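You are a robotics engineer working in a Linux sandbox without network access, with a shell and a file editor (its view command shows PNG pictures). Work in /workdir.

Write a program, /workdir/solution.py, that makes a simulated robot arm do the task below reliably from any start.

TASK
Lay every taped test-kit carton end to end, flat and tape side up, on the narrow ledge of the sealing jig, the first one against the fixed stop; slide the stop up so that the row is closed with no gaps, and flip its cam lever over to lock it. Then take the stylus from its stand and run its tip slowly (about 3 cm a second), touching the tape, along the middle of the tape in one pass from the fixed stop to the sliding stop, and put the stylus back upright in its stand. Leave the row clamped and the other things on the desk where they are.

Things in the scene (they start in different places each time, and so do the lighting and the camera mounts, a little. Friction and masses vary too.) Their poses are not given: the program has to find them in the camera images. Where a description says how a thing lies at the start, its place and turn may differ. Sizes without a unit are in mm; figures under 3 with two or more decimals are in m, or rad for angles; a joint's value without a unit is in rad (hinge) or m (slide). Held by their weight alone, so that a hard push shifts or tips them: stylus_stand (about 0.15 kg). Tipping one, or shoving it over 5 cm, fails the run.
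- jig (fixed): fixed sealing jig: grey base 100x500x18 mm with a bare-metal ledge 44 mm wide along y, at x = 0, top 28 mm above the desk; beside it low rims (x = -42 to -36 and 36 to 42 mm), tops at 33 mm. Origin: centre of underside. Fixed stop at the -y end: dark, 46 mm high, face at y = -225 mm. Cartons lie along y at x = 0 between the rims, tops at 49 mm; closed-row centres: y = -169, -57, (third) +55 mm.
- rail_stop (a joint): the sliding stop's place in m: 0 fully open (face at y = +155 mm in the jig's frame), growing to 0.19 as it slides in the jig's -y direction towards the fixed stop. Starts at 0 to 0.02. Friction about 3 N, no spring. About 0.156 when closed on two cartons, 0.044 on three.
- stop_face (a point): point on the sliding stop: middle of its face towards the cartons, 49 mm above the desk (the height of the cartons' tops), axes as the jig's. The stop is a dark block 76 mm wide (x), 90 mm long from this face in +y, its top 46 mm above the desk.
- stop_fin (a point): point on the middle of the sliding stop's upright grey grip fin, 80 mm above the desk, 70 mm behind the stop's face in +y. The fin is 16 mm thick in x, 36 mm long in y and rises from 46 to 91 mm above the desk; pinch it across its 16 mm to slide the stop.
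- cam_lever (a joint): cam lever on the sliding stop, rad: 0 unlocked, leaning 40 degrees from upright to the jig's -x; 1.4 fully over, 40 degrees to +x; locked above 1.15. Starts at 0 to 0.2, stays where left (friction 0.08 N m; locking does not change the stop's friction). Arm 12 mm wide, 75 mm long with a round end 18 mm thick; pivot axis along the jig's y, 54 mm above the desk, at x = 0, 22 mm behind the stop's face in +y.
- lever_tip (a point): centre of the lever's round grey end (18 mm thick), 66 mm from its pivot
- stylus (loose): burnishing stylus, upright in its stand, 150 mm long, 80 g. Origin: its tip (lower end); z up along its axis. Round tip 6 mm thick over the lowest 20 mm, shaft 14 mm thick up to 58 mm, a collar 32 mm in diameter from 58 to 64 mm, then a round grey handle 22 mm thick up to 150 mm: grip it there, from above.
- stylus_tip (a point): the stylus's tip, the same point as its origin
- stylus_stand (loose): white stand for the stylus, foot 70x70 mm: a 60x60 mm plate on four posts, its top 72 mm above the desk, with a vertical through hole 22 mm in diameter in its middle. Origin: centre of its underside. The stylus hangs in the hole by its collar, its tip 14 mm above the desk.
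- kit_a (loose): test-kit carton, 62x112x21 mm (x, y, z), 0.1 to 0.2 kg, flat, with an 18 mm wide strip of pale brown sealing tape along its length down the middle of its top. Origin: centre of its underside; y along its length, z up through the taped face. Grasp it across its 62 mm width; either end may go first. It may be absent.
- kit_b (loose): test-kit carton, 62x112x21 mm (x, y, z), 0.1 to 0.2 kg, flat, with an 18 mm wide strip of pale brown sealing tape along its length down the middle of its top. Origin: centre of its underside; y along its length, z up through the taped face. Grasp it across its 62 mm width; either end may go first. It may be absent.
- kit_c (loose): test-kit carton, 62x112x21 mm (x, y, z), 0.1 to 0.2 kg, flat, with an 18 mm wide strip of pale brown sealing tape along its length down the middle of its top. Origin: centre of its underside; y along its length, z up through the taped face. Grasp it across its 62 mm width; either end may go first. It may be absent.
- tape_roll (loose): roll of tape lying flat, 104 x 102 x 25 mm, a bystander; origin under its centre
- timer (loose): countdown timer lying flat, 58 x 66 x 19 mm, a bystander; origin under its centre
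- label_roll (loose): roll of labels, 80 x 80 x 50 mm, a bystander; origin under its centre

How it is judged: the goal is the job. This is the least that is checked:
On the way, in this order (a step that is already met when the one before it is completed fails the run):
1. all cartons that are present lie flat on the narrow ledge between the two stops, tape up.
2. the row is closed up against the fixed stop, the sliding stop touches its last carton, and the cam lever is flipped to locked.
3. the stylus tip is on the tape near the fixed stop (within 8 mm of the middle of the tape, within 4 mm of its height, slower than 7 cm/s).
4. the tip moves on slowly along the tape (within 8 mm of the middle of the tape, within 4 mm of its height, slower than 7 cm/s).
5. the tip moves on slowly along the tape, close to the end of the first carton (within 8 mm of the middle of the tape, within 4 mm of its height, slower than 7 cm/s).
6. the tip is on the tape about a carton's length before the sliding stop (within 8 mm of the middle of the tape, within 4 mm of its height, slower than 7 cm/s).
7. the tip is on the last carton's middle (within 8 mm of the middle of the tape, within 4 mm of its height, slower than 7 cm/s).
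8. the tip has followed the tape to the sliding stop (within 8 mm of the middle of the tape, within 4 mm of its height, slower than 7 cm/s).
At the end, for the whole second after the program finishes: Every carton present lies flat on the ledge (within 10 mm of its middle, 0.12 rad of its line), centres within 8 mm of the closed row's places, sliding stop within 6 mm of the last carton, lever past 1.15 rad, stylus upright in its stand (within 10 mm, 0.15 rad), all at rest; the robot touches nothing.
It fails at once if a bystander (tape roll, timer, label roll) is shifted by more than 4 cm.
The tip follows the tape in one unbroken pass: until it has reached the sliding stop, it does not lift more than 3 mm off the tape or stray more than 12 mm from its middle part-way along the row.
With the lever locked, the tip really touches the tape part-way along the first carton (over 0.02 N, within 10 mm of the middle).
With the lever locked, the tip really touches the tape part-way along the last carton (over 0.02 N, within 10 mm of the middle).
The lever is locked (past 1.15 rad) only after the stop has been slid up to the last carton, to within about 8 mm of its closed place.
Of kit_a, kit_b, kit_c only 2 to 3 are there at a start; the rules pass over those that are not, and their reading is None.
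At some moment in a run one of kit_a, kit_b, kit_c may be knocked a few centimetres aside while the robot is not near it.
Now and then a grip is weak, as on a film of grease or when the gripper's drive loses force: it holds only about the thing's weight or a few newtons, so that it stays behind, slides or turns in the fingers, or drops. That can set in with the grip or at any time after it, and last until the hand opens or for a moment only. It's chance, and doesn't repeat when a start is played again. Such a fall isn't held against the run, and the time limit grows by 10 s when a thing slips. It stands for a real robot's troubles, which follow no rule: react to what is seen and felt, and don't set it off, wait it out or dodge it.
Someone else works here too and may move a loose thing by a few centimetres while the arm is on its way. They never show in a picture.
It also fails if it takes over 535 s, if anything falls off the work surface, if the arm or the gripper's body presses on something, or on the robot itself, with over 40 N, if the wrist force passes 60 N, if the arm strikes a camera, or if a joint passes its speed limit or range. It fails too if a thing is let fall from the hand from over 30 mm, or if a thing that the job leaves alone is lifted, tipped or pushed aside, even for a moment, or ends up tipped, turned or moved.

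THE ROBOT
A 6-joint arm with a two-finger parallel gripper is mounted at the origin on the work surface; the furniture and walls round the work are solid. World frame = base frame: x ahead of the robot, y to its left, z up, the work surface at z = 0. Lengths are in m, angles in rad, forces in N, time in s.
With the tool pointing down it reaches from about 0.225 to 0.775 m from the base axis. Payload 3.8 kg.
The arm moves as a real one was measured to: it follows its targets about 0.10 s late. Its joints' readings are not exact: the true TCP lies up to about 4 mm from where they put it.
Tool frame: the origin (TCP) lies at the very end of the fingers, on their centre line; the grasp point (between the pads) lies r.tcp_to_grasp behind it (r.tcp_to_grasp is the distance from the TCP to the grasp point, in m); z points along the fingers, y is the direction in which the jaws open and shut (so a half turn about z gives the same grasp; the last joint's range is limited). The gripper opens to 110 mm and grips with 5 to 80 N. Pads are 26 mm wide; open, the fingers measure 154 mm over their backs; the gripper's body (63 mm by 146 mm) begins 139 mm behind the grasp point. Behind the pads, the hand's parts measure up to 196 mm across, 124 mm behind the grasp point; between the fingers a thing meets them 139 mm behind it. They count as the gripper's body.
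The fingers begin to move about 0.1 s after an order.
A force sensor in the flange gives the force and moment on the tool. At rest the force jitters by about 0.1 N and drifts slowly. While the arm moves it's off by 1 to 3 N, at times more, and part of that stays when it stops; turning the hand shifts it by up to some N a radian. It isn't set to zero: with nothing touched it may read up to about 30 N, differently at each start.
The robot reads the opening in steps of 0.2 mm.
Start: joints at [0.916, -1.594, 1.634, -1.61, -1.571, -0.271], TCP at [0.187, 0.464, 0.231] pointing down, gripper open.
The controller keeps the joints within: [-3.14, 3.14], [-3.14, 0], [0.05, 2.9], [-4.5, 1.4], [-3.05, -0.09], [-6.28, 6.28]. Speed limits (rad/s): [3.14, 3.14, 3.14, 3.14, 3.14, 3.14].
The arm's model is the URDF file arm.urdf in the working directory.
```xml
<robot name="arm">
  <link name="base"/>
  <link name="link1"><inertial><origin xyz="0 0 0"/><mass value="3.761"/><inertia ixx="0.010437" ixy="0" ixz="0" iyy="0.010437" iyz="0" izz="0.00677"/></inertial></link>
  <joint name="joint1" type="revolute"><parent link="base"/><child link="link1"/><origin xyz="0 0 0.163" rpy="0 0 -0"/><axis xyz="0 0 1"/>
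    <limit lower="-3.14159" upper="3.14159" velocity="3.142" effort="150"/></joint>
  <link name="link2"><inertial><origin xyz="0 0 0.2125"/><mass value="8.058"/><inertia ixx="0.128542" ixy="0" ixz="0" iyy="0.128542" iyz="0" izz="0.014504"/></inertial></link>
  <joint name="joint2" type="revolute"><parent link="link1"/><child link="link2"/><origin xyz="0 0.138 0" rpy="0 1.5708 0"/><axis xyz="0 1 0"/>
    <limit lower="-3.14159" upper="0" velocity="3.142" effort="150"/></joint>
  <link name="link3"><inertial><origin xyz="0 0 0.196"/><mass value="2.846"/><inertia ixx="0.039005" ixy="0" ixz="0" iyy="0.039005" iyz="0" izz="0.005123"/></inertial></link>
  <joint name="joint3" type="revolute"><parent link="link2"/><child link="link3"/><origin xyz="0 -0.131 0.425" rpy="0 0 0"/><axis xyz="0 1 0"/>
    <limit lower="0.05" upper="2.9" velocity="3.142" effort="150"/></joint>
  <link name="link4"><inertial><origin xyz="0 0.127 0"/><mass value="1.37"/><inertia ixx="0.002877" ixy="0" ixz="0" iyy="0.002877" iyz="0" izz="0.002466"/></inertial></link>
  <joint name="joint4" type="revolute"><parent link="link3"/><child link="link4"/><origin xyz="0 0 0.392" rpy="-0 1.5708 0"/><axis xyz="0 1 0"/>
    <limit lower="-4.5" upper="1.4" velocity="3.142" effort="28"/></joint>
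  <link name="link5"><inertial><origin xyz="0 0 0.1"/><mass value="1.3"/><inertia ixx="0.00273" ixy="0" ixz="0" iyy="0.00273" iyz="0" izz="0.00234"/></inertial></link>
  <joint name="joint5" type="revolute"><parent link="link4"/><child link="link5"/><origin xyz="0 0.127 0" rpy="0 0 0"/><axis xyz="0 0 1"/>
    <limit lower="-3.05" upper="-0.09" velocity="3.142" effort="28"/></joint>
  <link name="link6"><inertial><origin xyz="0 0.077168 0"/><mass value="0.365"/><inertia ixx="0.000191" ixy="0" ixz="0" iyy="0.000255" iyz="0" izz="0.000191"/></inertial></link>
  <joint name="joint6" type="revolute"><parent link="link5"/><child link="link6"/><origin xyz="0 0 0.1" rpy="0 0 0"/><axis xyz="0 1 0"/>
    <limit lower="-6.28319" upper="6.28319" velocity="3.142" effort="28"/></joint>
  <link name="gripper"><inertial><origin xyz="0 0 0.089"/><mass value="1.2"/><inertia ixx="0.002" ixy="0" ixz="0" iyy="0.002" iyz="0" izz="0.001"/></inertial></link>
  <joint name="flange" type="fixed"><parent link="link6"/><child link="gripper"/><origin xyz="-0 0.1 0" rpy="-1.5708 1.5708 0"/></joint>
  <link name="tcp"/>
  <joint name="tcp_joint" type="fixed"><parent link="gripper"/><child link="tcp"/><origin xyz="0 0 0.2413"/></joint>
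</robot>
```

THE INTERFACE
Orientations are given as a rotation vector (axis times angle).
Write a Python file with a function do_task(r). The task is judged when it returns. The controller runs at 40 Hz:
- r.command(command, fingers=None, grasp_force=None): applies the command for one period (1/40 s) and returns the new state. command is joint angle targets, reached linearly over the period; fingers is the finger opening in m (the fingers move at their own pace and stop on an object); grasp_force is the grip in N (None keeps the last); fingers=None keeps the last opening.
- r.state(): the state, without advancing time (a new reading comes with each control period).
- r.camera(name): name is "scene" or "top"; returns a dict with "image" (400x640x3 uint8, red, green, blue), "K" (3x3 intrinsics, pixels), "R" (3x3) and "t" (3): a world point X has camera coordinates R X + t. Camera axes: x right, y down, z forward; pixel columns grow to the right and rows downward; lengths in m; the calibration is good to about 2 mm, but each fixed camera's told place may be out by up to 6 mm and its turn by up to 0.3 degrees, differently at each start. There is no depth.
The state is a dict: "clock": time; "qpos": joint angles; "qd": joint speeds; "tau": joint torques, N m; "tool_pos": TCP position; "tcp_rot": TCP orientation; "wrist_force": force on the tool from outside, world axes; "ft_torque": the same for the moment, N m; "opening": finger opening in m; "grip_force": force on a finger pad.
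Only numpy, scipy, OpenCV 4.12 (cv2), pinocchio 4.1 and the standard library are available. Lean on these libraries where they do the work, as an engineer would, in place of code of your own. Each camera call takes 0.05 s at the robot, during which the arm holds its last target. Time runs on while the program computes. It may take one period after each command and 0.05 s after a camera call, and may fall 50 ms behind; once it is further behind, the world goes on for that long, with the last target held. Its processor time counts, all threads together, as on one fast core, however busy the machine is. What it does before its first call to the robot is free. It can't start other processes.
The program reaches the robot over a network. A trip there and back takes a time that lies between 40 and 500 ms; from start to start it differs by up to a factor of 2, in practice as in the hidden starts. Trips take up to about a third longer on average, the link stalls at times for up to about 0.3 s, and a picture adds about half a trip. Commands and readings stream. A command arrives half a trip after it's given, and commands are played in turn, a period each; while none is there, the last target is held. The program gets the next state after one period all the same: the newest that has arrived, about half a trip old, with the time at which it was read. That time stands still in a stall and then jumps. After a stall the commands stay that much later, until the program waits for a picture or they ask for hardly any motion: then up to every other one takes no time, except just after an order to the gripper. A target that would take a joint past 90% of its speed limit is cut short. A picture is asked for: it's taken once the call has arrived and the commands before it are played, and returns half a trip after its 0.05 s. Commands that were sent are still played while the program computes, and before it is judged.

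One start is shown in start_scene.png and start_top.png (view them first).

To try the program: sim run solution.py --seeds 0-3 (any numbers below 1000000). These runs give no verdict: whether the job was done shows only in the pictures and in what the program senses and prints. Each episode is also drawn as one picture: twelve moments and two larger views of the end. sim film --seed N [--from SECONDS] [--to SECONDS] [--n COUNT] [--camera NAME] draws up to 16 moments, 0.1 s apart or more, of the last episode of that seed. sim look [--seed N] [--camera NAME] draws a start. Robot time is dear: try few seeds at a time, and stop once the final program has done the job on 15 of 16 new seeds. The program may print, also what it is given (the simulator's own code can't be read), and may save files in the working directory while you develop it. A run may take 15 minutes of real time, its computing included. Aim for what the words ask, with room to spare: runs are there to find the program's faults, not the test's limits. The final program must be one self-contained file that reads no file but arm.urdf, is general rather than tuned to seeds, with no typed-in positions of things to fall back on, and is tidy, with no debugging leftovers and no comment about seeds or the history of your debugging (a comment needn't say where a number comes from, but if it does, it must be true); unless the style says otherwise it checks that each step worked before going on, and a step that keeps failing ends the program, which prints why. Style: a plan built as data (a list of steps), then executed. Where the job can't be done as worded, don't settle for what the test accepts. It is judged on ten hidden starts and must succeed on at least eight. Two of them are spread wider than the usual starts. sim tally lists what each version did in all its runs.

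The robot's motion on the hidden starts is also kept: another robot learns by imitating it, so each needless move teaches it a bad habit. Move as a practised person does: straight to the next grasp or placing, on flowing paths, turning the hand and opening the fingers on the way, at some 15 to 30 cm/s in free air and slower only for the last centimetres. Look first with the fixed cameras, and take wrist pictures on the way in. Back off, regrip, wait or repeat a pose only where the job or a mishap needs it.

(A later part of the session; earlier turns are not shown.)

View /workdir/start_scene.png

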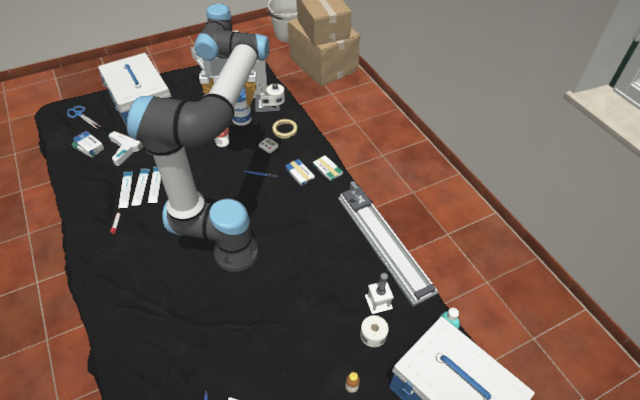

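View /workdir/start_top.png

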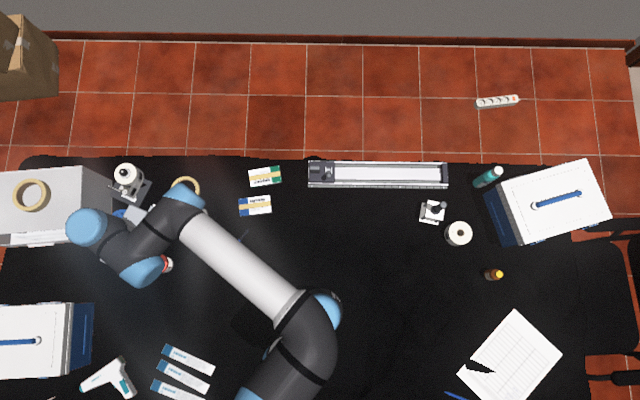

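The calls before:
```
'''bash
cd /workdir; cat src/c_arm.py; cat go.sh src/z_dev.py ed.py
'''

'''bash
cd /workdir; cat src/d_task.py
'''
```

```text
# ---------------------------------------------------------------------------------------------
# The arm

FAST, BRISK, SLOW = 0.26, 0.13, 0.04  # m/s: in free air, close to things, in the last centimetre
TURN_RATE = 1.3                       # rad/s
BLEND = 4.0                           # periods over which corners and changes of speed are rounded


def via(pose, z=None):
    """A point to pass through, with the hand's turn left to be spread over the way."""
    return np.array([pose[0], pose[1], pose[2] if z is None else z, np.nan])


class Arm:
    """Moves the hand, pointing down.  Poses are in the arm's own frame."""

    def __init__(self, r):
        self.r = r
        self.state = r.state()
        self.q = np.array(self.state["qpos"])
        self.pose = hand_pose(self.state)
        self.sent = deque([self.pose[:3]], maxlen=60)
        self.grips = deque([0.0], maxlen=60)
        self.forces = deque([self.state["wrist_force"]], maxlen=4)
        self.lag = 24      # periods from a command to the reading that shows it
        self.width = None  # of the thing in the fingers

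    @property
    def force(self):
        return np.mean(self.forces, 0)

    @property
    def empty(self):
        """The fingers have shut past the thing they held."""
        return self.state["opening"] < self.width - 0.007

    @property
    def weak(self):
        """The pads press much less than they were told to."""
        return self.state["grip_force"] < 0.8 * min(list(self.grips)[:self.lag + 20])

    def slipping(self):
        return self.empty or self.weak

    def _solve(self, pose):
        jaws, down = np.array([np.cos(pose[3]), np.sin(pose[3]), 0.0]), np.array([0.0, 0.0, -1.0])
        goal = pin.SE3(np.column_stack([np.cross(jaws, down), jaws, down]), np.array(pose[:3]))
        q = self.q
        for _ in range(10):
            pin.framesForwardKinematics(MODEL, DATA, q)
            error = pin.log6(DATA.oMf[TCP].actInv(goal)).vector
            if np.linalg.norm(error) < 1e-6:
                return q
            q = q + np.linalg.solve(pin.computeFrameJacobian(MODEL, DATA, q, TCP), error)
        raise Mishap(f"the arm cannot reach {pose[:3].round(3)}")

    def send(self, pose, fingers=None, grip=None):
        self.q, self.pose = self._solve(pose), np.array(pose)
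        self.state = self.r.command(self.q, fingers, grip)
        self.forces.append(self.state["wrist_force"])
        self.grips.appendleft(grip or self.grips[0])
        self.sent.appendleft(self.pose[:3])
        path = np.array(self.sent)
        i = np.linalg.norm(path - self.state["tool_pos"], axis=1).argmin()
        if 0 < i < len(path) - 1 and np.linalg.norm(path[i + 1] - path[i - 1]) > 0.006:
            self.lag = i

    def hold(self, periods, fingers=None, grip=None):
        for _ in range(periods):
            self.send(self.pose, fingers, grip)

    def settle(self):
        """Wait until the readings show the end of the last move."""
        self.hold(self.lag + 3)

    def creep(self, overshoot):
        """The speed at which the hand goes on by `overshoot` before a touch is felt."""
        return overshoot / (max(self.lag, 12) * DT)

    def facing(self, pose):
        """The same grasp with the least turn of the hand that the last joint allows."""
        turn = half_turn(pose[3] - self.pose[3])
        if abs(self.q[5] - turn) > 4.8:
            turn += np.pi * np.sign(self.q[5])
        return np.append(pose[:3], self.pose[3] + turn)

    def _path(self, legs):
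        """One pose a period through the legs, and the period at which each leg begins."""
        poses = np.array([self.pose] + [pose for pose, _ in legs])
        spans = np.linalg.norm(np.diff(poses[:, :3], axis=0), axis=1) / [speed for _, speed in legs] + 1e-6
        times, given = np.append(0.0, np.cumsum(spans)), ~np.isnan(poses[:, 3])
        poses[:, 3] = np.interp(times, times[given], poses[given, 3])
        times = np.append(0.0, np.cumsum(np.maximum(spans, np.abs(np.diff(poses[:, 3])) / TURN_RATE))) / DT
        lead = int(2.5 * BLEND)
        clock = np.arange(-lead, times[-1] + lead + 1)
        path = np.column_stack([np.interp(clock, times, column) for column in poses.T])
        return gaussian_filter1d(path, BLEND, axis=0, mode="nearest", radius=lead), times + lead

    def move(self, *legs, fingers=None, grip=None, orders_on=0, until=None):
        """Flow through legs (pose, speed), giving the orders to the gripper as leg `orders_on` begins.

        Brakes and returns False as soon as `until()` holds.
        """
        path, starts = self._path(legs)
        for i, pose in enumerate(path):
            self.send(pose, *((fingers, grip) if orders_on == 0 or i >= starts[orders_on] else ()))
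            if until and until():
                periods = min(10, int(np.abs(path[min(i + 1, len(path) - 1)] - pose).max() / 0.0004))
                for t in i + np.cumsum(np.linspace(1, 0, periods + 2)[1:-1]):
                    self.send([np.interp(t, np.arange(len(path)), column) for column in path.T])
                return False
        return True

    def feel(self, *legs, threshold, until=None, **orders):
        """Move as above, creeping on the last leg until something pushes back; where it did, or None."""
        start, end = (legs[-2][0] if len(legs) > 1 else self.pose), legs[-1][0]
        direction = (end - start)[:3] / np.linalg.norm((end - start)[:3])
        pushes = []

        def touched():
            away = self.state["tool_pos"] - start[:3]
            if pushes or np.linalg.norm(away) < 0.002 or (away @ direction > 0 and np.linalg.norm(away) < 0.006):
                pushes.append(-self.force @ direction)
            return bool(pushes) and pushes[-1] - min(pushes) > threshold

        if self.move(*legs, until=lambda: touched() or (until and until()), **orders):
            for _ in range(self.lag + 4):
                self.hold(1)
                if touched():
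                    break
        return np.append(self.state["tool_pos"], end[3]) if touched() else None

    def pinch(self, width, grip):
        """Close on a thing of the given width; whether it is in the fingers."""
        self.width = width
        openings = deque(maxlen=5)
        for i in range(100):
            self.send(self.pose, 0.0, grip)
            openings.append(self.state["opening"])
            if i > self.lag and np.ptp(openings) < 0.0005 and (self.empty or self.state["grip_force"] > 0.3):
                return not self.empty and openings[-1] < width + 0.006
        return False

    def release(self, opening):
        self.hold(6, opening)

    def picture(self, name):
        self.hold(2)
        shot = self.r.camera(name)
        self.state = self.r.state()
        return shot, self.state


#!/bin/bash
cd /workdir; cat src/a_head.py src/b_vision.py src/c_arm.py src/d_task.py src/z_dev.py > dev.py
sim run dev.py --seeds $1 > out.txt 2>&1
awk '/^seed [0-9]+:/{s=$2;sub(":","",s)} /SAVED/{system("mv "$2" runs/s"s".pkl");next} / grasp \[0. 0. 9.\] 4.0|drawn| row \[\]/{next} {print}' out.txt


import pickle as _pk, traceback as _tb, os as _os, time as _time
_REC = dict(log=[], pics=[], notes=[])
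def LOG(*a):
    t = _REC['log'][-1][3]['clock'] if _REC['log'] else 0
    print('%6.1f' % t, *[np.round(np.asarray(x) * 1e3, 1) if isinstance(x, (np.ndarray, float)) else x for x in a])
    _REC['notes'].append((len(_REC['log']), len(_REC['pics']), a))
class _Proxy:
    def __init__(s, r): s.r = r; s.tcp_to_grasp = r.tcp_to_grasp
    def state(s): return s.r.state()
    def command(s, q, f=None, g=None):
        st = s.r.command(q, f, g); _REC['log'].append((np.array(q), f, g, st)); return st
    def camera(s, n):
        c = s.r.camera(n); _REC['pics'].append((n, c, s.r.state(), len(_REC['log']))); return c
_do = do_task
def do_task(r):
    np.set_printoptions(suppress=True, linewidth=250)
    try: _do(_Proxy(r))
    except BaseException: print(_tb.format_exc())
    finally:
        f = 'runs/r_%d.pkl' % (abs(r.state()['clock'] * 1000) + _os.getpid() * 1000000); _pk.dump(_REC, open(f, 'wb')); print('SAVED', f)
class Ed:
    def __init__(s,f): s.f='/workdir/src/'+f; s.s=open(s.f).read()
    def rep(s,a,b):
        assert a in s.s,a
        s.s=s.s.replace(a,b); s.w()
    def between(s,a,b,new):
        i=s.s.index(a);j=s.s.index(b,i);s.s=s.s[:i]+new+s.s[j:]; s.w()
    def w(s): open(s.f,'w').write(s.s)
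```

```text
# ---------------------------------------------------------------------------------------------
# The job

GRASP_Z = 0.009          # fingertips above a carton's underside: clear of the rims when it is set down
CARRY_Z = 0.062          # a carried carton's underside: just above a laid row
ROW_GAP = 0.007          # a carton is lowered this far behind the row, then slid up to it
CARTON_OPENING = 0.078
LEVER_OPENING = 0.080
STYLUS_OPENING = 0.050
STYLUS_GRASP_Z = 0.120
FIRM, LIGHT = 35.0, 9.0  # N: to carry, and to let a thing slide in the fingers when it meets something
STROKE_SPEED = 0.03
STROKE_FORCE = 3.0, 6.0  # N: wide enough for the force sensor's error while the arm moves


class Job:
    """What is known of the desk, and the actions that the plan is made of."""

    def __init__(self, r):
        self.arm = Arm(r)
        self.lookout = self.arm.pose
        self.offsets = [], []  # for x and for y: (where, the world's coordinate less the arm's there)
        self.top_shift = np.zeros(3)
        self.cells = grid(np.arange(*DESK[:2], 0.005), np.arange(*DESK[2:], 0.005), [0.0])
        self.cluttered = np.zeros(len(self.cells), bool)
        self.jig = self.face = self.stand = None
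        self.count = 0      # of the cartons
        self.row = np.zeros((0, 2))  # the laid cartons' centres in the jig's frame
        self.loose = []     # the other cartons' poses
        self.vacated = []   # the desk poses that cartons were taken from
        self.held = None    # "carton" or "stylus"
        self.in_hand = 0.0  # the held carton's centre along the hand's y
        self.lost = False   # a carton is not where it was thought to be
        self.must_park = False
        self.tip_below = None  # the held stylus's tip below the fingertips
        self.stand_grasp = None  # the arm's pose and the stand's when the stylus was taken
        self.may_lean = False    # the stylus may have turned in the fingers
        self.free_force = None   # the upward force read just before the tip met the tape
        self.closed = self.locked = self.stroked = self.done = False

    # -- frames and pictures

    def offset_at(self, point):
        """The world's coordinates less the arm's near a point, from the nearest measurements."""
        shift = np.zeros(3)
        for axis, measured in enumerate(self.offsets):
            if measured:
                where, values = map(np.array, zip(*measured))
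                shift[axis] = np.average(values, weights=(np.linalg.norm(where - point[:2], axis=1) + 0.01) ** -3)
        return shift

    def note_hand(self, point, axes):
        """The hand is now at a world point, as measured along the given axes."""
        for axis in axes:
            self.offsets[axis].append((point[:2], point[axis] - self.arm.state["tool_pos"][axis]))

    def aim(self, pose):
        """The arm's pose that puts the hand at a world pose."""
        return self.arm.facing(pose - np.append(self.offset_at(pose), 0.0))

    def on_jig(self, x, y, z, yaw=0.0):
        """The arm's pose for a place in the jig's frame."""
        return self.aim(offset(self.jig, x, y, z, yaw))

    def in_jig(self, pose):
        return local(self.jig, pose[:3])

    def look(self, name="scene"):
        shot, state = self.arm.picture(name)
        shift = self.top_shift if name == "top" else np.zeros(3)
        return Picture(shot, state, shift, self.offset_at(state["tool_pos"]))

    def sight_hand(self):
        """Take a picture, and note where the empty fingers are in it."""
        pic = self.look()
        miss = find_fingers(pic)
        if miss is not None:
            self.note_hand(pic.hand[:3] + miss, axes=(0, 1))
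        LOG("fingers", pic.hand, self.offset_at(pic.hand) if miss is not None else None)
        return pic

    def note_clutter(self, pic):
        """Mark the desk cells on which something other than a loose carton stands."""
        clear = pic.clear.copy()
        for carton in self.loose:
            pic.paint(clear, place(carton, CARTON_CORNERS), 0, margin=1)
        levels = self.cells + np.array([[[0, 0, 0.003]], [[0, 0, 0.017]]])
        seen = pic.sample(clear, levels) > 0.9
        filled = pic.sample(np.maximum(pic.bright, pic.tape), levels) > 0.5
        self.cluttered[(seen & filled).all(0)] = True
        self.cluttered[(seen & ~filled).any(0)] = False

    def note_row(self, pic):
        row = find_row(pic, self.jig, len(self.row))
        LOG("row", None if row is None else row.ravel())
        if row is None:
            self.lost = True
            raise Mishap("a carton does not lie flat on the ledge")
        self.row = row

    @property
    def row_end(self):
        return self.row[-1, 1] + CARTON_L / 2 if len(self.row) else FIXED_FACE

    @property
    def closed_end(self):
        return FIXED_FACE + CARTON_L * len(self.row)

    def near_jig(self, carton, margin=0.0):
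        outline = np.vstack([np.linspace(a, b, 8) for a, b in rectangle(CARTON_W, CARTON_L, 0.0)])
        return (np.abs(local(self.jig, place(carton, outline))[:, :2]) < np.add((0.05, 0.25), margin)).all(1).any()

    def survey(self):
        """Find everything with both cameras, before the arm moves."""
        scene, shot = self.look(), self.arm.picture("top")
        self.jig = find_jig(scene)
        self.top_shift = (self.jig - find_jig(Picture(*shot)))[:3]
        top = Picture(*shot, self.top_shift)
        self.face = find_stop(top, self.jig, OPEN_FACE - 0.02)
        self.stand = find_stand(scene, self.jig, DESK, stylus=True)
        if self.stand is None:
            self.stand = find_stand(top, self.jig, DESK, stylus=True)
        self.loose = merge(find_cartons(scene, DESK), find_cartons(top, DESK))
        LOG("survey", self.jig, self.face, self.stand, *self.loose)
        if self.face is None or self.stand is None or not self.loose:
            raise Mishap("the sliding stop, the stylus stand or the cartons are not to be seen")
        self.count = len(self.loose)
        self.note_clutter(scene)
        self.note_clutter(top)

    def search(self):
        """Find the cartons again; from the lookout, and in depth, unless they are plain to see on the desk."""
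        arm = self.arm
        arm.move((at_height(arm.pose, max(arm.pose[2], 0.075)), BRISK), fingers=CARTON_OPENING)
        if not self.count_cartons([self.look()]):
            arm.move((via(arm.pose, 0.2), FAST), (arm.facing(self.lookout), FAST))
            if not self.count_cartons([self.look(), self.look("top")]):
                raise Mishap("a carton is not to be seen, tape up, anywhere on the desk")
        self.lost = False

    def count_cartons(self, pics):
        """Take stock of the row and the loose cartons; whether all are accounted for."""
        for n in range(self.count, -1, -1):
            rows = [find_row(pic, self.jig, n) for pic in pics]
            if all(row is not None for row in rows) and all(
                    carton_match(pics[0], offset(self.jig, *centre, LEDGE_Z))[1] > 0.5 for centre in rows[0]):
                self.row = rows[0]
                break
        found = []
        for pic in pics:
            for centre in self.row:
                pic.paint(pic.tape, place(offset(self.jig, *centre), grid([-0.015, 0.015], [-0.056, 0.056], [ROW_Z])), 0)
            found.append(find_cartons(pic, DESK, least_seen=0.6))
        raised = []
        if len(pics) > 1:
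            for pair in product(*found):
                carton = carton_in_depth(pics, pair)
                if carton is not None and carton[2] > 0.007:
                    raised.append(carton)
                    found = [[c for c in cartons if c is not seen] for cartons, seen in zip(found, pair)]
        self.loose = raised + [c for c in merge(*found) if not self.near_jig(c, -0.003)]
        LOG("count", self.row.ravel(), *self.loose)
        if len(pics) == 1 and any(overlap(a, b) for a, b in combinations(self.loose, 2)):
            return False
        self.note_clutter(pics[-1])
        return len(self.row) + len(self.loose) >= self.count

    # -- the cartons

    def best_grasp(self, carton):
        """The hand's pose on a carton, as near its middle as the things round it allow, and the room left."""
        things = [self.cells[self.cluttered]]
        things += [place(other, grid(np.linspace(-0.031, 0.031, 12), np.linspace(-0.056, 0.056, 20), [0]))
                   for other in self.loose if other is not carton and other[2] >= carton[2] - 0.01]
        x, y, _ = local(carton, np.vstack(things)).T
        beyond = np.abs(x) > CARTON_W / 2
        options = []
        for along in (0.0, 0.012, -0.012, 0.024, -0.024):
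            gaps = np.maximum(np.abs(x) - CARTON_OPENING / 2 - 0.006, np.abs(y - along) - 0.013)[beyond]
            options.append((offset(carton, y=along, z=GRASP_Z), gaps.min(initial=0.004)))
        return max(options, key=lambda option: option[1])

    def track_cartons(self, pic, carton):
        """Bring the poses of the cartons on the desk up to date; the given one's new pose, or None."""
        seen = [c for c in find_cartons(pic, around(carton, 0.2), count=5, least_seen=0.4) if not self.near_jig(c, -0.01)]
        gaps = np.array([[distance(old, new) for new in seen] for old in self.loose]).reshape(len(self.loose), -1)
        found = None
        for i, j in zip(*linear_sum_assignment(np.minimum(gaps, 0.08))):
            if gaps[i, j] < 0.08 and self.loose[i][2] == 0:
                found = seen[j] if self.loose[i] is carton else found
                self.loose[i] = seen[j]
        return found

    def travel_legs(self, hover):
        """An arc for the empty hand to a pose above a carton, over the clamp if that lies between."""
        arm = self.arm
        start, end = self.in_jig(arm.pose), self.in_jig(hover)
        legs = [(via(arm.pose, 0.072), BRISK)] if arm.pose[2] < 0.06 else []
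        if start[1] < self.face < end[1] and start[0] > -0.1:
            legs += [(via(self.on_jig(0.1 * end[0], max(start[1], self.face - 0.025), 0.142)), FAST),
                     (via(self.on_jig(0.45 * end[0], self.face + 0.1, 0.135)), FAST)]
        elif arm.pose[2] > 0.15:
            legs.append((via(0.35 * arm.pose + 0.65 * hover, 0.17), FAST))
        return legs + [(hover, FAST)]

    def pick_carton(self):
        arm = self.arm
        carton = min(self.loose, key=lambda c: (-c[2], self.best_grasp(c)[1] < 0.002, self.in_jig(c)[1]))
        on_desk = carton[2] == 0
        hover = self.aim(offset(carton, z=0.065))
        if distance(hover, arm.pose) > 0.03 or arm.pose[2] < 0.06:
            arm.move(*self.travel_legs(hover), fingers=CARTON_OPENING)
        pic = self.sight_hand()
        if on_desk:
            self.note_row(pic)
            seen = self.track_cartons(pic, carton)
            LOG("hover", carton, seen)
            if seen is None and carton_match(pic, carton)[1] > 0.4:
                self.lost = True
                raise Mishap("the carton is not where it was")
            carton = carton if seen is None else seen
            self.note_clutter(pic)
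        target, room = self.best_grasp(carton) if on_desk else (offset(carton, z=GRASP_Z), -1.0)
        grasp = self.aim(target)
        LOG("grasp", local(carton, target[:3]), float(room))
        above = at_height(grasp, grasp[2] + 0.028)
        if room > -0.004:
            arm.move((above, BRISK), (grasp, 0.07))
        else:
            hit = arm.feel((above, BRISK), (grasp, arm.creep(0.0018)), threshold=4.0)
            if hit is not None:
                arm.move((at_height(hit, hit[2] + 0.001), SLOW))
        self.loose = [c for c in self.loose if c is not carton]
        if not arm.pinch(CARTON_W, FIRM):
            arm.release(CARTON_OPENING)
            self.lost = True
            raise Mishap("the fingers did not close on the carton")
        self.held, self.in_hand = "carton", local(np.append(target[:3], grasp[3]), carton[:3])[1]
        self.must_park = not on_desk
        if on_desk:
            self.vacated.append(carton)

    def hand_for(self, carton, z):
        """The arm's pose that holds the carried carton at a world pose, its underside at height z."""
        return offset(self.aim(at_height(carton, z + GRASP_Z)), y=-self.in_hand)

    def round_the_clamp(self, start, end, z):
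        """Legs that carry a carton low past the clamp, on the desk's side, between two poses."""
        start, end = self.in_jig(start), self.in_jig(end)
        (near, far), side = sorted((start, end), key=lambda p: p[1]), -0.118
        points = []
        if near[0] > -0.1 and near[1] < self.face:
            points.append((-0.025, max(near[1], self.face - 0.085)))
        if near[1] < self.face - 0.03 < far[1]:
            points.append((side, self.face - 0.03))
        if near[1] < self.face + 0.11 < far[1]:
            share = 0.14 / (far[1] - self.face + 0.03)
            points.append((min(side, side + share * (far[0] - side)), self.face + 0.11))
        points = points if start[1] < end[1] else points[::-1]
        return [(via(self.on_jig(x, y, z)), FAST) for x, y in points]

    def check_carton_held(self):
        if self.arm.empty:
            self.held, origin = None, self.vacated[-1]
            if distance(self.arm.pose, origin) < 0.06:
                self.loose.append(origin)
            else:
                self.lost = True
            raise Mishap("the carton slipped from the fingers")

    def lay_carton(self):
        arm = self.arm
        z = CARRY_Z + GRASP_Z

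        def behind_row():
            return offset(self.jig, y=self.row_end + ROW_GAP + CARTON_L / 2)

        hover = self.hand_for(behind_row(), CARRY_Z)
        lift = [(at_height(arm.pose, z - 0.018), BRISK)] if arm.pose[2] < z - 0.02 else []
        if not arm.move(*lift, *self.round_the_clamp(arm.pose, hover, z), (hover, FAST), until=arm.slipping):
            arm.settle()
            self.check_carton_held()
            self.must_park = self.in_jig(arm.pose)[1] > self.face - 0.05
            if self.must_park:
                raise Mishap("the grip on the carton has gone weak")
            arm.move((hover, BRISK))
        pic = self.look()
        self.check_carton_held()
        expected = offset(at_height(pic.hand, CARRY_Z), y=self.in_hand * np.cos(pic.hand[3] - arm.pose[3]))
        carton = fit_carton(pic, expected, 0.015, free=(0, 1))
        LOG("held", expected, carton - expected, np.array(carton_match(pic, carton)), arm.weak)
        self.must_park = True
        if carton_match(pic, carton)[0] < 0.75 or abs(local(expected, carton[:3])[0]) > 0.007:
            raise Mishap("the carton has shifted in the fingers")
        pic.paint(pic.clear, place(carton, CARTON_CORNERS), 0, margin=1)
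        self.note_row(pic)
        if self.row_end + ROW_GAP + CARTON_L > self.face - 0.003:
            self.loose.append(offset(self.jig, *self.row[-1], LEDGE_Z))
            self.row = self.row[:-1]
            raise Mishap("the row has been knocked apart and leaves no room")
< truncated lines 301-314 >
...as taken from, to be gripped afresh."""
        arm = self.arm
        free = [p for p in self.vacated if not any(overlap(p, other) for other in self.loose)]
        if not free:
            raise Mishap("there is no free place to set the carton down")
        spot = free[-1]
        down = self.hand_for(spot, 0.0005)
        legs = []
        if distance(arm.pose, down) > 0.01:
            z = max(arm.pose[2] + (0.03 if self.near_jig(arm.pose) else 0.0), CARRY_Z + GRASP_Z)
            legs = [(via(arm.pose, z), BRISK), *self.round_the_clamp(arm.pose, down, z), (at_height(down, z), FAST)]
        low = at_height(down, min(0.026, legs[-1][0][2] if legs else arm.pose[2] + 0.0005))
        arm.feel(*legs, (low, BRISK), (down, arm.creep(0.002)), threshold=4.0, until=lambda: arm.empty)
        self.check_carton_held()
        arm.release(CARTON_OPENING)
        self.held, self.must_park = None, False
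        self.loose.append(spot)

    # -- the clamp

    def close_row(self):
        arm = self.arm
        z = FIN_TOP - 0.03
        hover = self.on_jig(0, self.face + FIN_BACK, FIN_TOP + 0.015)
        legs = [(hover, BRISK)]
        if abs(self.in_jig(arm.pose) - self.in_jig(hover))[:2].max() > 0.03:
            over = self.on_jig(0, np.clip(self.in_jig(arm.pose)[1], self.face - 0.03, self.face + 0.1), 0.142)
            legs = [(via(arm.pose, max(arm.pose[2], 0.075)), BRISK), (via(over), FAST), (via(hover, 0.14), FAST)] + legs
        arm.move(*legs, fingers=0.04, orders_on=len(legs) // 2)
        self.note_row(self.sight_hand())
        if self.count < 3:
            self.loose = [c for c in find_cartons(self.look("top"), DESK) if not self.near_jig(c)]
            if self.loose:
                self.count += len(self.loose)
                raise Mishap("another carton has come into view")
        arm.move((self.on_jig(0, self.face + FIN_BACK, z), BRISK))
        hit, start = None, arm.pose
        if arm.pinch(FIN_W, LIGHT + 4):
            self.note_hand(place(self.jig, (0, self.face + FIN_BACK, 0)), axes=(0,))
            legs = [(self.on_jig(0, self.closed_end + FIN_BACK + gap, z), speed)
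                    for gap, speed in ((self.row_end - self.closed_end + 0.02, 0.1), (0.006, SLOW), (-0.014, arm.creep(0.004)))
                    if self.closed_end + gap < self.face]
            hit = arm.feel(*legs, threshold=6.0, until=arm.slipping)
        slid = distance(start, arm.pose)
        LOG("stop", self.on_jig(0, self.closed_end + FIN_BACK, z), hit, arm.pose, arm.weak)
        arm.release(LEVER_OPENING)
        if hit is None or distance(hit, self.on_jig(0, self.closed_end + FIN_BACK, z)) > 0.01:
            self.face = None
            raise Mishap(f"the stop was not felt to meet the row after {slid:.3f} m")
        self.face, self.closed = self.closed_end, True

    def find_stop_again(self):
        """Move the hand aside, so that the top camera sees the sliding stop."""
        arm = self.arm
        arm.move((via(arm.pose, 0.14), BRISK), (self.on_jig(-0.1, 0.4, 0.2), FAST))
        self.face = find_stop(self.look("top"), self.jig, self.closed_end)
        LOG("face", self.face)
        if self.face is None:
            raise Mishap("the sliding stop is not to be seen")

    def flip_lever(self, lock):
        """Sweep the lever's round end over with the inside of a finger, until its end stop is felt."""
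        arm, side = self.arm, 1 if lock else -1

        def pushing(swept, ahead=0.0):
            x, y, z = lever_ball(self.face, swept if lock else LEVER_OVER - swept)
            return self.on_jig(x + side * (LEVER_OPENING / 2 - BALL_R + ahead), y, z - 0.008)

        start = pushing(0.0, -0.008)
        if arm.pose[2] < FIN_TOP:
            legs = [(self.on_jig(-side * 0.02, self.face + FIN_BACK - 0.012, start[2]), BRISK)]
        else:
            legs = [(via(arm.pose, max(arm.pose[2], 0.145)), BRISK), (at_height(start, 0.145), FAST)]
        legs += [(start, BRISK)] + [(pushing(swept), 0.08) for swept in np.linspace(0, 1.25, 9)]
        end = at_height(pushing(LEVER_OVER, 0.012), legs[-1][0][2])
        arm.hold(1, LEVER_OPENING, 5.0)
        hit = arm.feel(*legs, (end, arm.creep(0.006)), threshold=4.0)
        LOG("lever", pushing(LEVER_OVER), hit, arm.pose)
        if hit is None:
            raise Mishap("the lever was not felt to reach its end stop")
        self.locked = lock

    def check_clamp(self, pic):
        self.note_row(pic)
        face, over = find_stop(pic, self.jig, self.closed_end), lever_is_over(pic, self.jig, self.face)
        LOG("clamp", face, self.closed_end, over)
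        if face is not None and face > self.closed_end + 0.005:
            self.face, self.closed = face, False
            raise Mishap("the sliding stop stands off the row")
        if over is not None and not over:
            self.locked = False
            raise Mishap("the lever is not over")

    # -- the stylus

    def over_stand(self, z):
        return self.aim(np.append(self.stand[:2], (z, self.jig[3] + np.pi / 2)))

    def track_stand(self, pic, stylus):
        stand = find_stand(pic, self.jig, around(self.stand, 0.1), stylus)
        LOG("stand", self.stand, stand)
        if stand is None:
            raise Mishap("the stylus stand is not to be seen")
        self.stand = stand
        if stylus and not stylus_in_stand(pic, stand):
            raise Mishap("the stylus is not in its stand")

    def take_stylus(self):
        arm = self.arm
        hover, grasp = self.over_stand(HANGING_TIP_Z + STYLUS_L + 0.02), self.over_stand(STYLUS_GRASP_Z)
        if np.linalg.norm((arm.pose - grasp)[:3]) > 0.008:
            legs = [(hover, BRISK)]
            if distance(arm.pose, hover) > 0.03:
                back = place(self.jig, (-0.008, 0, 0.04)) - self.jig[:3]
                legs = [(arm.pose + np.append(back, 0.0), BRISK), (via(0.6 * arm.pose + 0.4 * hover, 0.2), FAST), (hover, FAST)]
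            arm.move(*legs, fingers=STYLUS_OPENING, orders_on=len(legs) // 2)
            self.check_clamp(self.look("top"))
            self.track_stand(self.sight_hand(), stylus=True)
            grasp = self.over_stand(STYLUS_GRASP_Z)
            arm.move((at_height(grasp, hover[2] - 0.008), BRISK), (grasp, BRISK))
        if not arm.pinch(HANDLE_W, FIRM):
            arm.release(STYLUS_OPENING)
            raise Mishap("the fingers did not close on the stylus")
        self.held, self.tip_below, self.stand_grasp = "stylus", STYLUS_GRASP_Z - HANGING_TIP_Z, (grasp, self.stand)

    def check_stylus_held(self):
        if self.arm.empty:
            self.held = None
            raise Mishap("the stylus slipped from the fingers")

    def regrip_stylus(self):
        """Let go and grip again at once, while the stylus stands on its tip."""
        self.may_lean = True
        self.arm.hold(4, HANDLE_W + 0.005, FIRM)
        self.arm.pinch(HANDLE_W, FIRM)
        self.check_stylus_held()

    def touch_tape(self):
        """Carry the stylus to the start of the tape and set its tip down on it."""
        arm = self.arm
        z = ROW_Z + self.tip_below
        first = self.tape_line()[0]
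        legs, start = [], arm.pose
        if distance(start, first) > 0.03:
            lift = at_height(start, PLATE_Z + STYLUS_L + 0.004)  # clear of the stand however far the stylus has slid
            legs = [(lift, 0.17), (via(0.55 * lift + 0.45 * first, lift[2] - 0.004), FAST), (at_height(first, z + 0.02), FAST)]

        def weak_over_stand():
            return bool(legs) and arm.weak and distance(arm.pose, start) < 0.015

        hit = arm.feel(*legs, (at_height(first, z + 0.0025), SLOW), (at_height(first, z - 0.005), arm.creep(0.0014)),
                       threshold=2.0, grip=LIGHT + 3, orders_on=len(legs), until=lambda: arm.empty or weak_over_stand())
        LOG("touch", first, hit, arm.pose, arm.weak)
        self.check_stylus_held()
        if distance(arm.pose, first) > 0.03:
            self.must_park = True
            raise Mishap("the grip on the stylus has gone weak")
        if arm.weak:
            self.tip_below = arm.pose[2] - ROW_Z
            self.regrip_stylus()
            raise Mishap("the grip on the stylus went weak")
        if hit is None:
            self.tip_below -= 0.005
            raise Mishap("the stylus did not meet the tape")
        self.tip_below, self.free_force = hit[2] - ROW_Z, arm.force[2] - 2.0

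    def tape_line(self):
        """The arm's poses that keep the stylus's tip on the middle of the tape, from stop to stop."""
        ys = np.concatenate([[max(self.row[0, 1] - CARTON_L / 2, FIXED_FACE) + 0.007], self.row[:, 1], [self.face - 0.005]])
        xs = np.interp(ys, self.row[:, 1], self.row[:, 0])
        return np.array([self.on_jig(x, y, ROW_Z + self.tip_below, np.pi / 2) for x, y in zip(xs, ys)])

    def stroke(self):
        """Draw the tip along the tape, keeping a light, even pressure on it."""
        arm, line = self.arm, self.tape_line()
        z = start_z = line[0, 2] - 0.0005
        along = np.append(0.0, np.cumsum(np.linalg.norm(np.diff(line[:, :2], axis=0), axis=1)))
        steps = np.concatenate([np.zeros(10), np.arange(0, along[-1], STROKE_SPEED * DT), np.full(6, along[-1])])
        pressed = []
        for i, s in enumerate(gaussian_filter1d(steps, 2.0, mode="nearest")):
            if i > arm.lag + 8 and not arm.weak:
                pressed.append(arm.force[2] - self.free_force)
                z += (pressed[-1] - np.clip(pressed[-1], *STROKE_FORCE)) * 4e-5 / max(arm.lag, 12)
            z = np.clip(z, start_z - 0.003, start_z + 0.003)
            pose = [np.interp(s, along, column) for column in line.T]
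            arm.send(at_height(pose, z if i > 5 else (z + arm.pose[2]) / 2), grip=FIRM)
            self.check_stylus_held()
        LOG("stroked", float(z - start_z), arm.weak, np.percentile(pressed, [0, 5, 50, 95, 100]) / 1e3)
        if arm.weak:
            self.regrip_stylus()
        if np.mean(np.array(pressed) > 0.5) < 0.9:
            raise Mishap("the tip did not keep touching the tape")
        self.stroked = True

    def return_stylus(self):
        arm = self.arm
        (grasp, old_stand), lean = self.stand_grasp, 0.0

        def over_hole(tip_z):
            """The arm's pose with the stylus in line with the hole and its tip at a height."""
            pose = arm.facing(at_height(grasp + np.append((self.stand - old_stand)[:2], (0, 0)), tip_z + self.tip_below))
            return offset(pose, y=-lean * (PAD_HEIGHT + self.tip_below - max(PLATE_Z - tip_z, 0.0)))

        hover = over_hole(PLATE_Z + 0.015)
        if distance(arm.pose, hover) > 0.05 and arm.pose[2] < hover[2]:
            arm.move((at_height(arm.pose, hover[2] - 0.015), BRISK), (via(0.7 * arm.pose + 0.3 * hover, hover[2] + 0.01), FAST),
                     (hover, FAST), until=lambda: arm.empty)
        elif arm.pose[2] > hover[2]:
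            arm.move((hover, BRISK), until=lambda: arm.empty)
        self.check_stylus_held()
        legs = []
        if arm.pose[2] > hover[2] - 0.001:
            pic = self.look()
            self.check_stylus_held()
            self.track_stand(pic, stylus=False)
            LOG("lean", find_lean(pic, self.tip_below))
            if self.may_lean:
                lean = find_lean(pic, self.tip_below) * np.cos(pic.hand[3] - arm.pose[3])
            legs = [(over_hole(PLATE_Z + 0.011), BRISK), (over_hole(PLATE_Z - 0.032), SLOW)]
        if arm.pose[2] > over_hole(HANGING_TIP_Z + 0.008)[2]:
            legs.append((over_hole(HANGING_TIP_Z + 0.008), 0.07))
        seated, free = over_hole(HANGING_TIP_Z + 0.0005), arm.force[2]

        def blocked():
            return arm.force[2] - free > 6.0 and arm.state["tool_pos"][2] > seated[2] + 0.03

        if not arm.move(*legs, (seated, 0.025), fingers=HANDLE_W - 0.003, grip=LIGHT, until=blocked):
            slid = arm.state["tool_pos"][2] - arm.pose[2]
            self.tip_below, self.may_lean = self.tip_below - slid, True
            arm.move((at_height(arm.pose, over_hole(PLATE_Z + 0.015)[2]), BRISK), fingers=0.0, grip=FIRM)
            raise Mishap("the stylus missed the hole")
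        arm.release(STYLUS_OPENING)
        self.held, self.must_park, self.may_lean = None, False, False

    def check_result(self):
        """Lift the hand clear above the stylus, and look at the stand and the clamp."""
        arm = self.arm
        above = self.over_stand(0.2)
        arm.move((at_height(arm.pose, 0.2), BRISK), *([(above, FAST)] if distance(arm.pose, above) > 0.05 else []))
        self.track_stand(self.look(), stylus=True)
        self.check_clamp(self.look("top"))
        self.done = True


# ---------------------------------------------------------------------------------------------
# The plan

Step = namedtuple("Step", "name action")
TRIES = 4


def make_plan(job):
    """The steps that lead from the job's present state to its end."""
    if not job.count:
        return [Step("look over the desk", job.survey)]
    plan = []
    carrying = job.held == "carton"
    if carrying and job.must_park:
        plan.append(Step("set the carton down", job.park_carton))
        carrying = False
    if job.held == "stylus" and job.must_park:
        return [Step("stand the stylus up again", job.return_stylus)]
    if job.lost:
        return plan + [Step("find the cartons", job.search)]
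    if job.face is None:
        plan.append(Step("find the sliding stop", job.find_stop_again))
    for k in range(len(job.row) + 1, job.count + 1):
        if not carrying:
            plan.append(Step(f"pick up carton {k}", job.pick_carton))
        plan.append(Step(f"lay carton {k}", job.lay_carton))
        carrying = False
    if job.locked and not job.closed:
        plan.append(Step("unlock the lever", partial(job.flip_lever, False)))
    if not job.closed:
        plan.append(Step("close the row", job.close_row))
    if not (job.closed and job.locked):
        plan.append(Step("lock the lever", partial(job.flip_lever, True)))
    if not job.stroked:
        if job.held != "stylus":
            plan.append(Step("take the stylus", job.take_stylus))
        plan += [Step("set the tip on the tape", job.touch_tape), Step("stroke the tape", job.stroke)]
    if not job.stroked or job.held == "stylus":
        plan.append(Step("put the stylus back", job.return_stylus))
    return plan + [Step("check the result", job.check_result)]


def do_task(r):
    job = Job(r)
    failures = Counter()
    while not job.done:
        for step in make_plan(job):
            try:
                step.action()
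            except Mishap as mishap:
                failures[step.name] += 1
                print(f"{job.arm.state['clock']:.1f} s, {step.name}: {mishap}")
                if failures[step.name] == TRIES:
                    print(f"Giving up: '{step.name}' has failed {TRIES} times.")
                    return
                break
    print("The row is clamped and burnished, and the stylus is back in its stand.")
```

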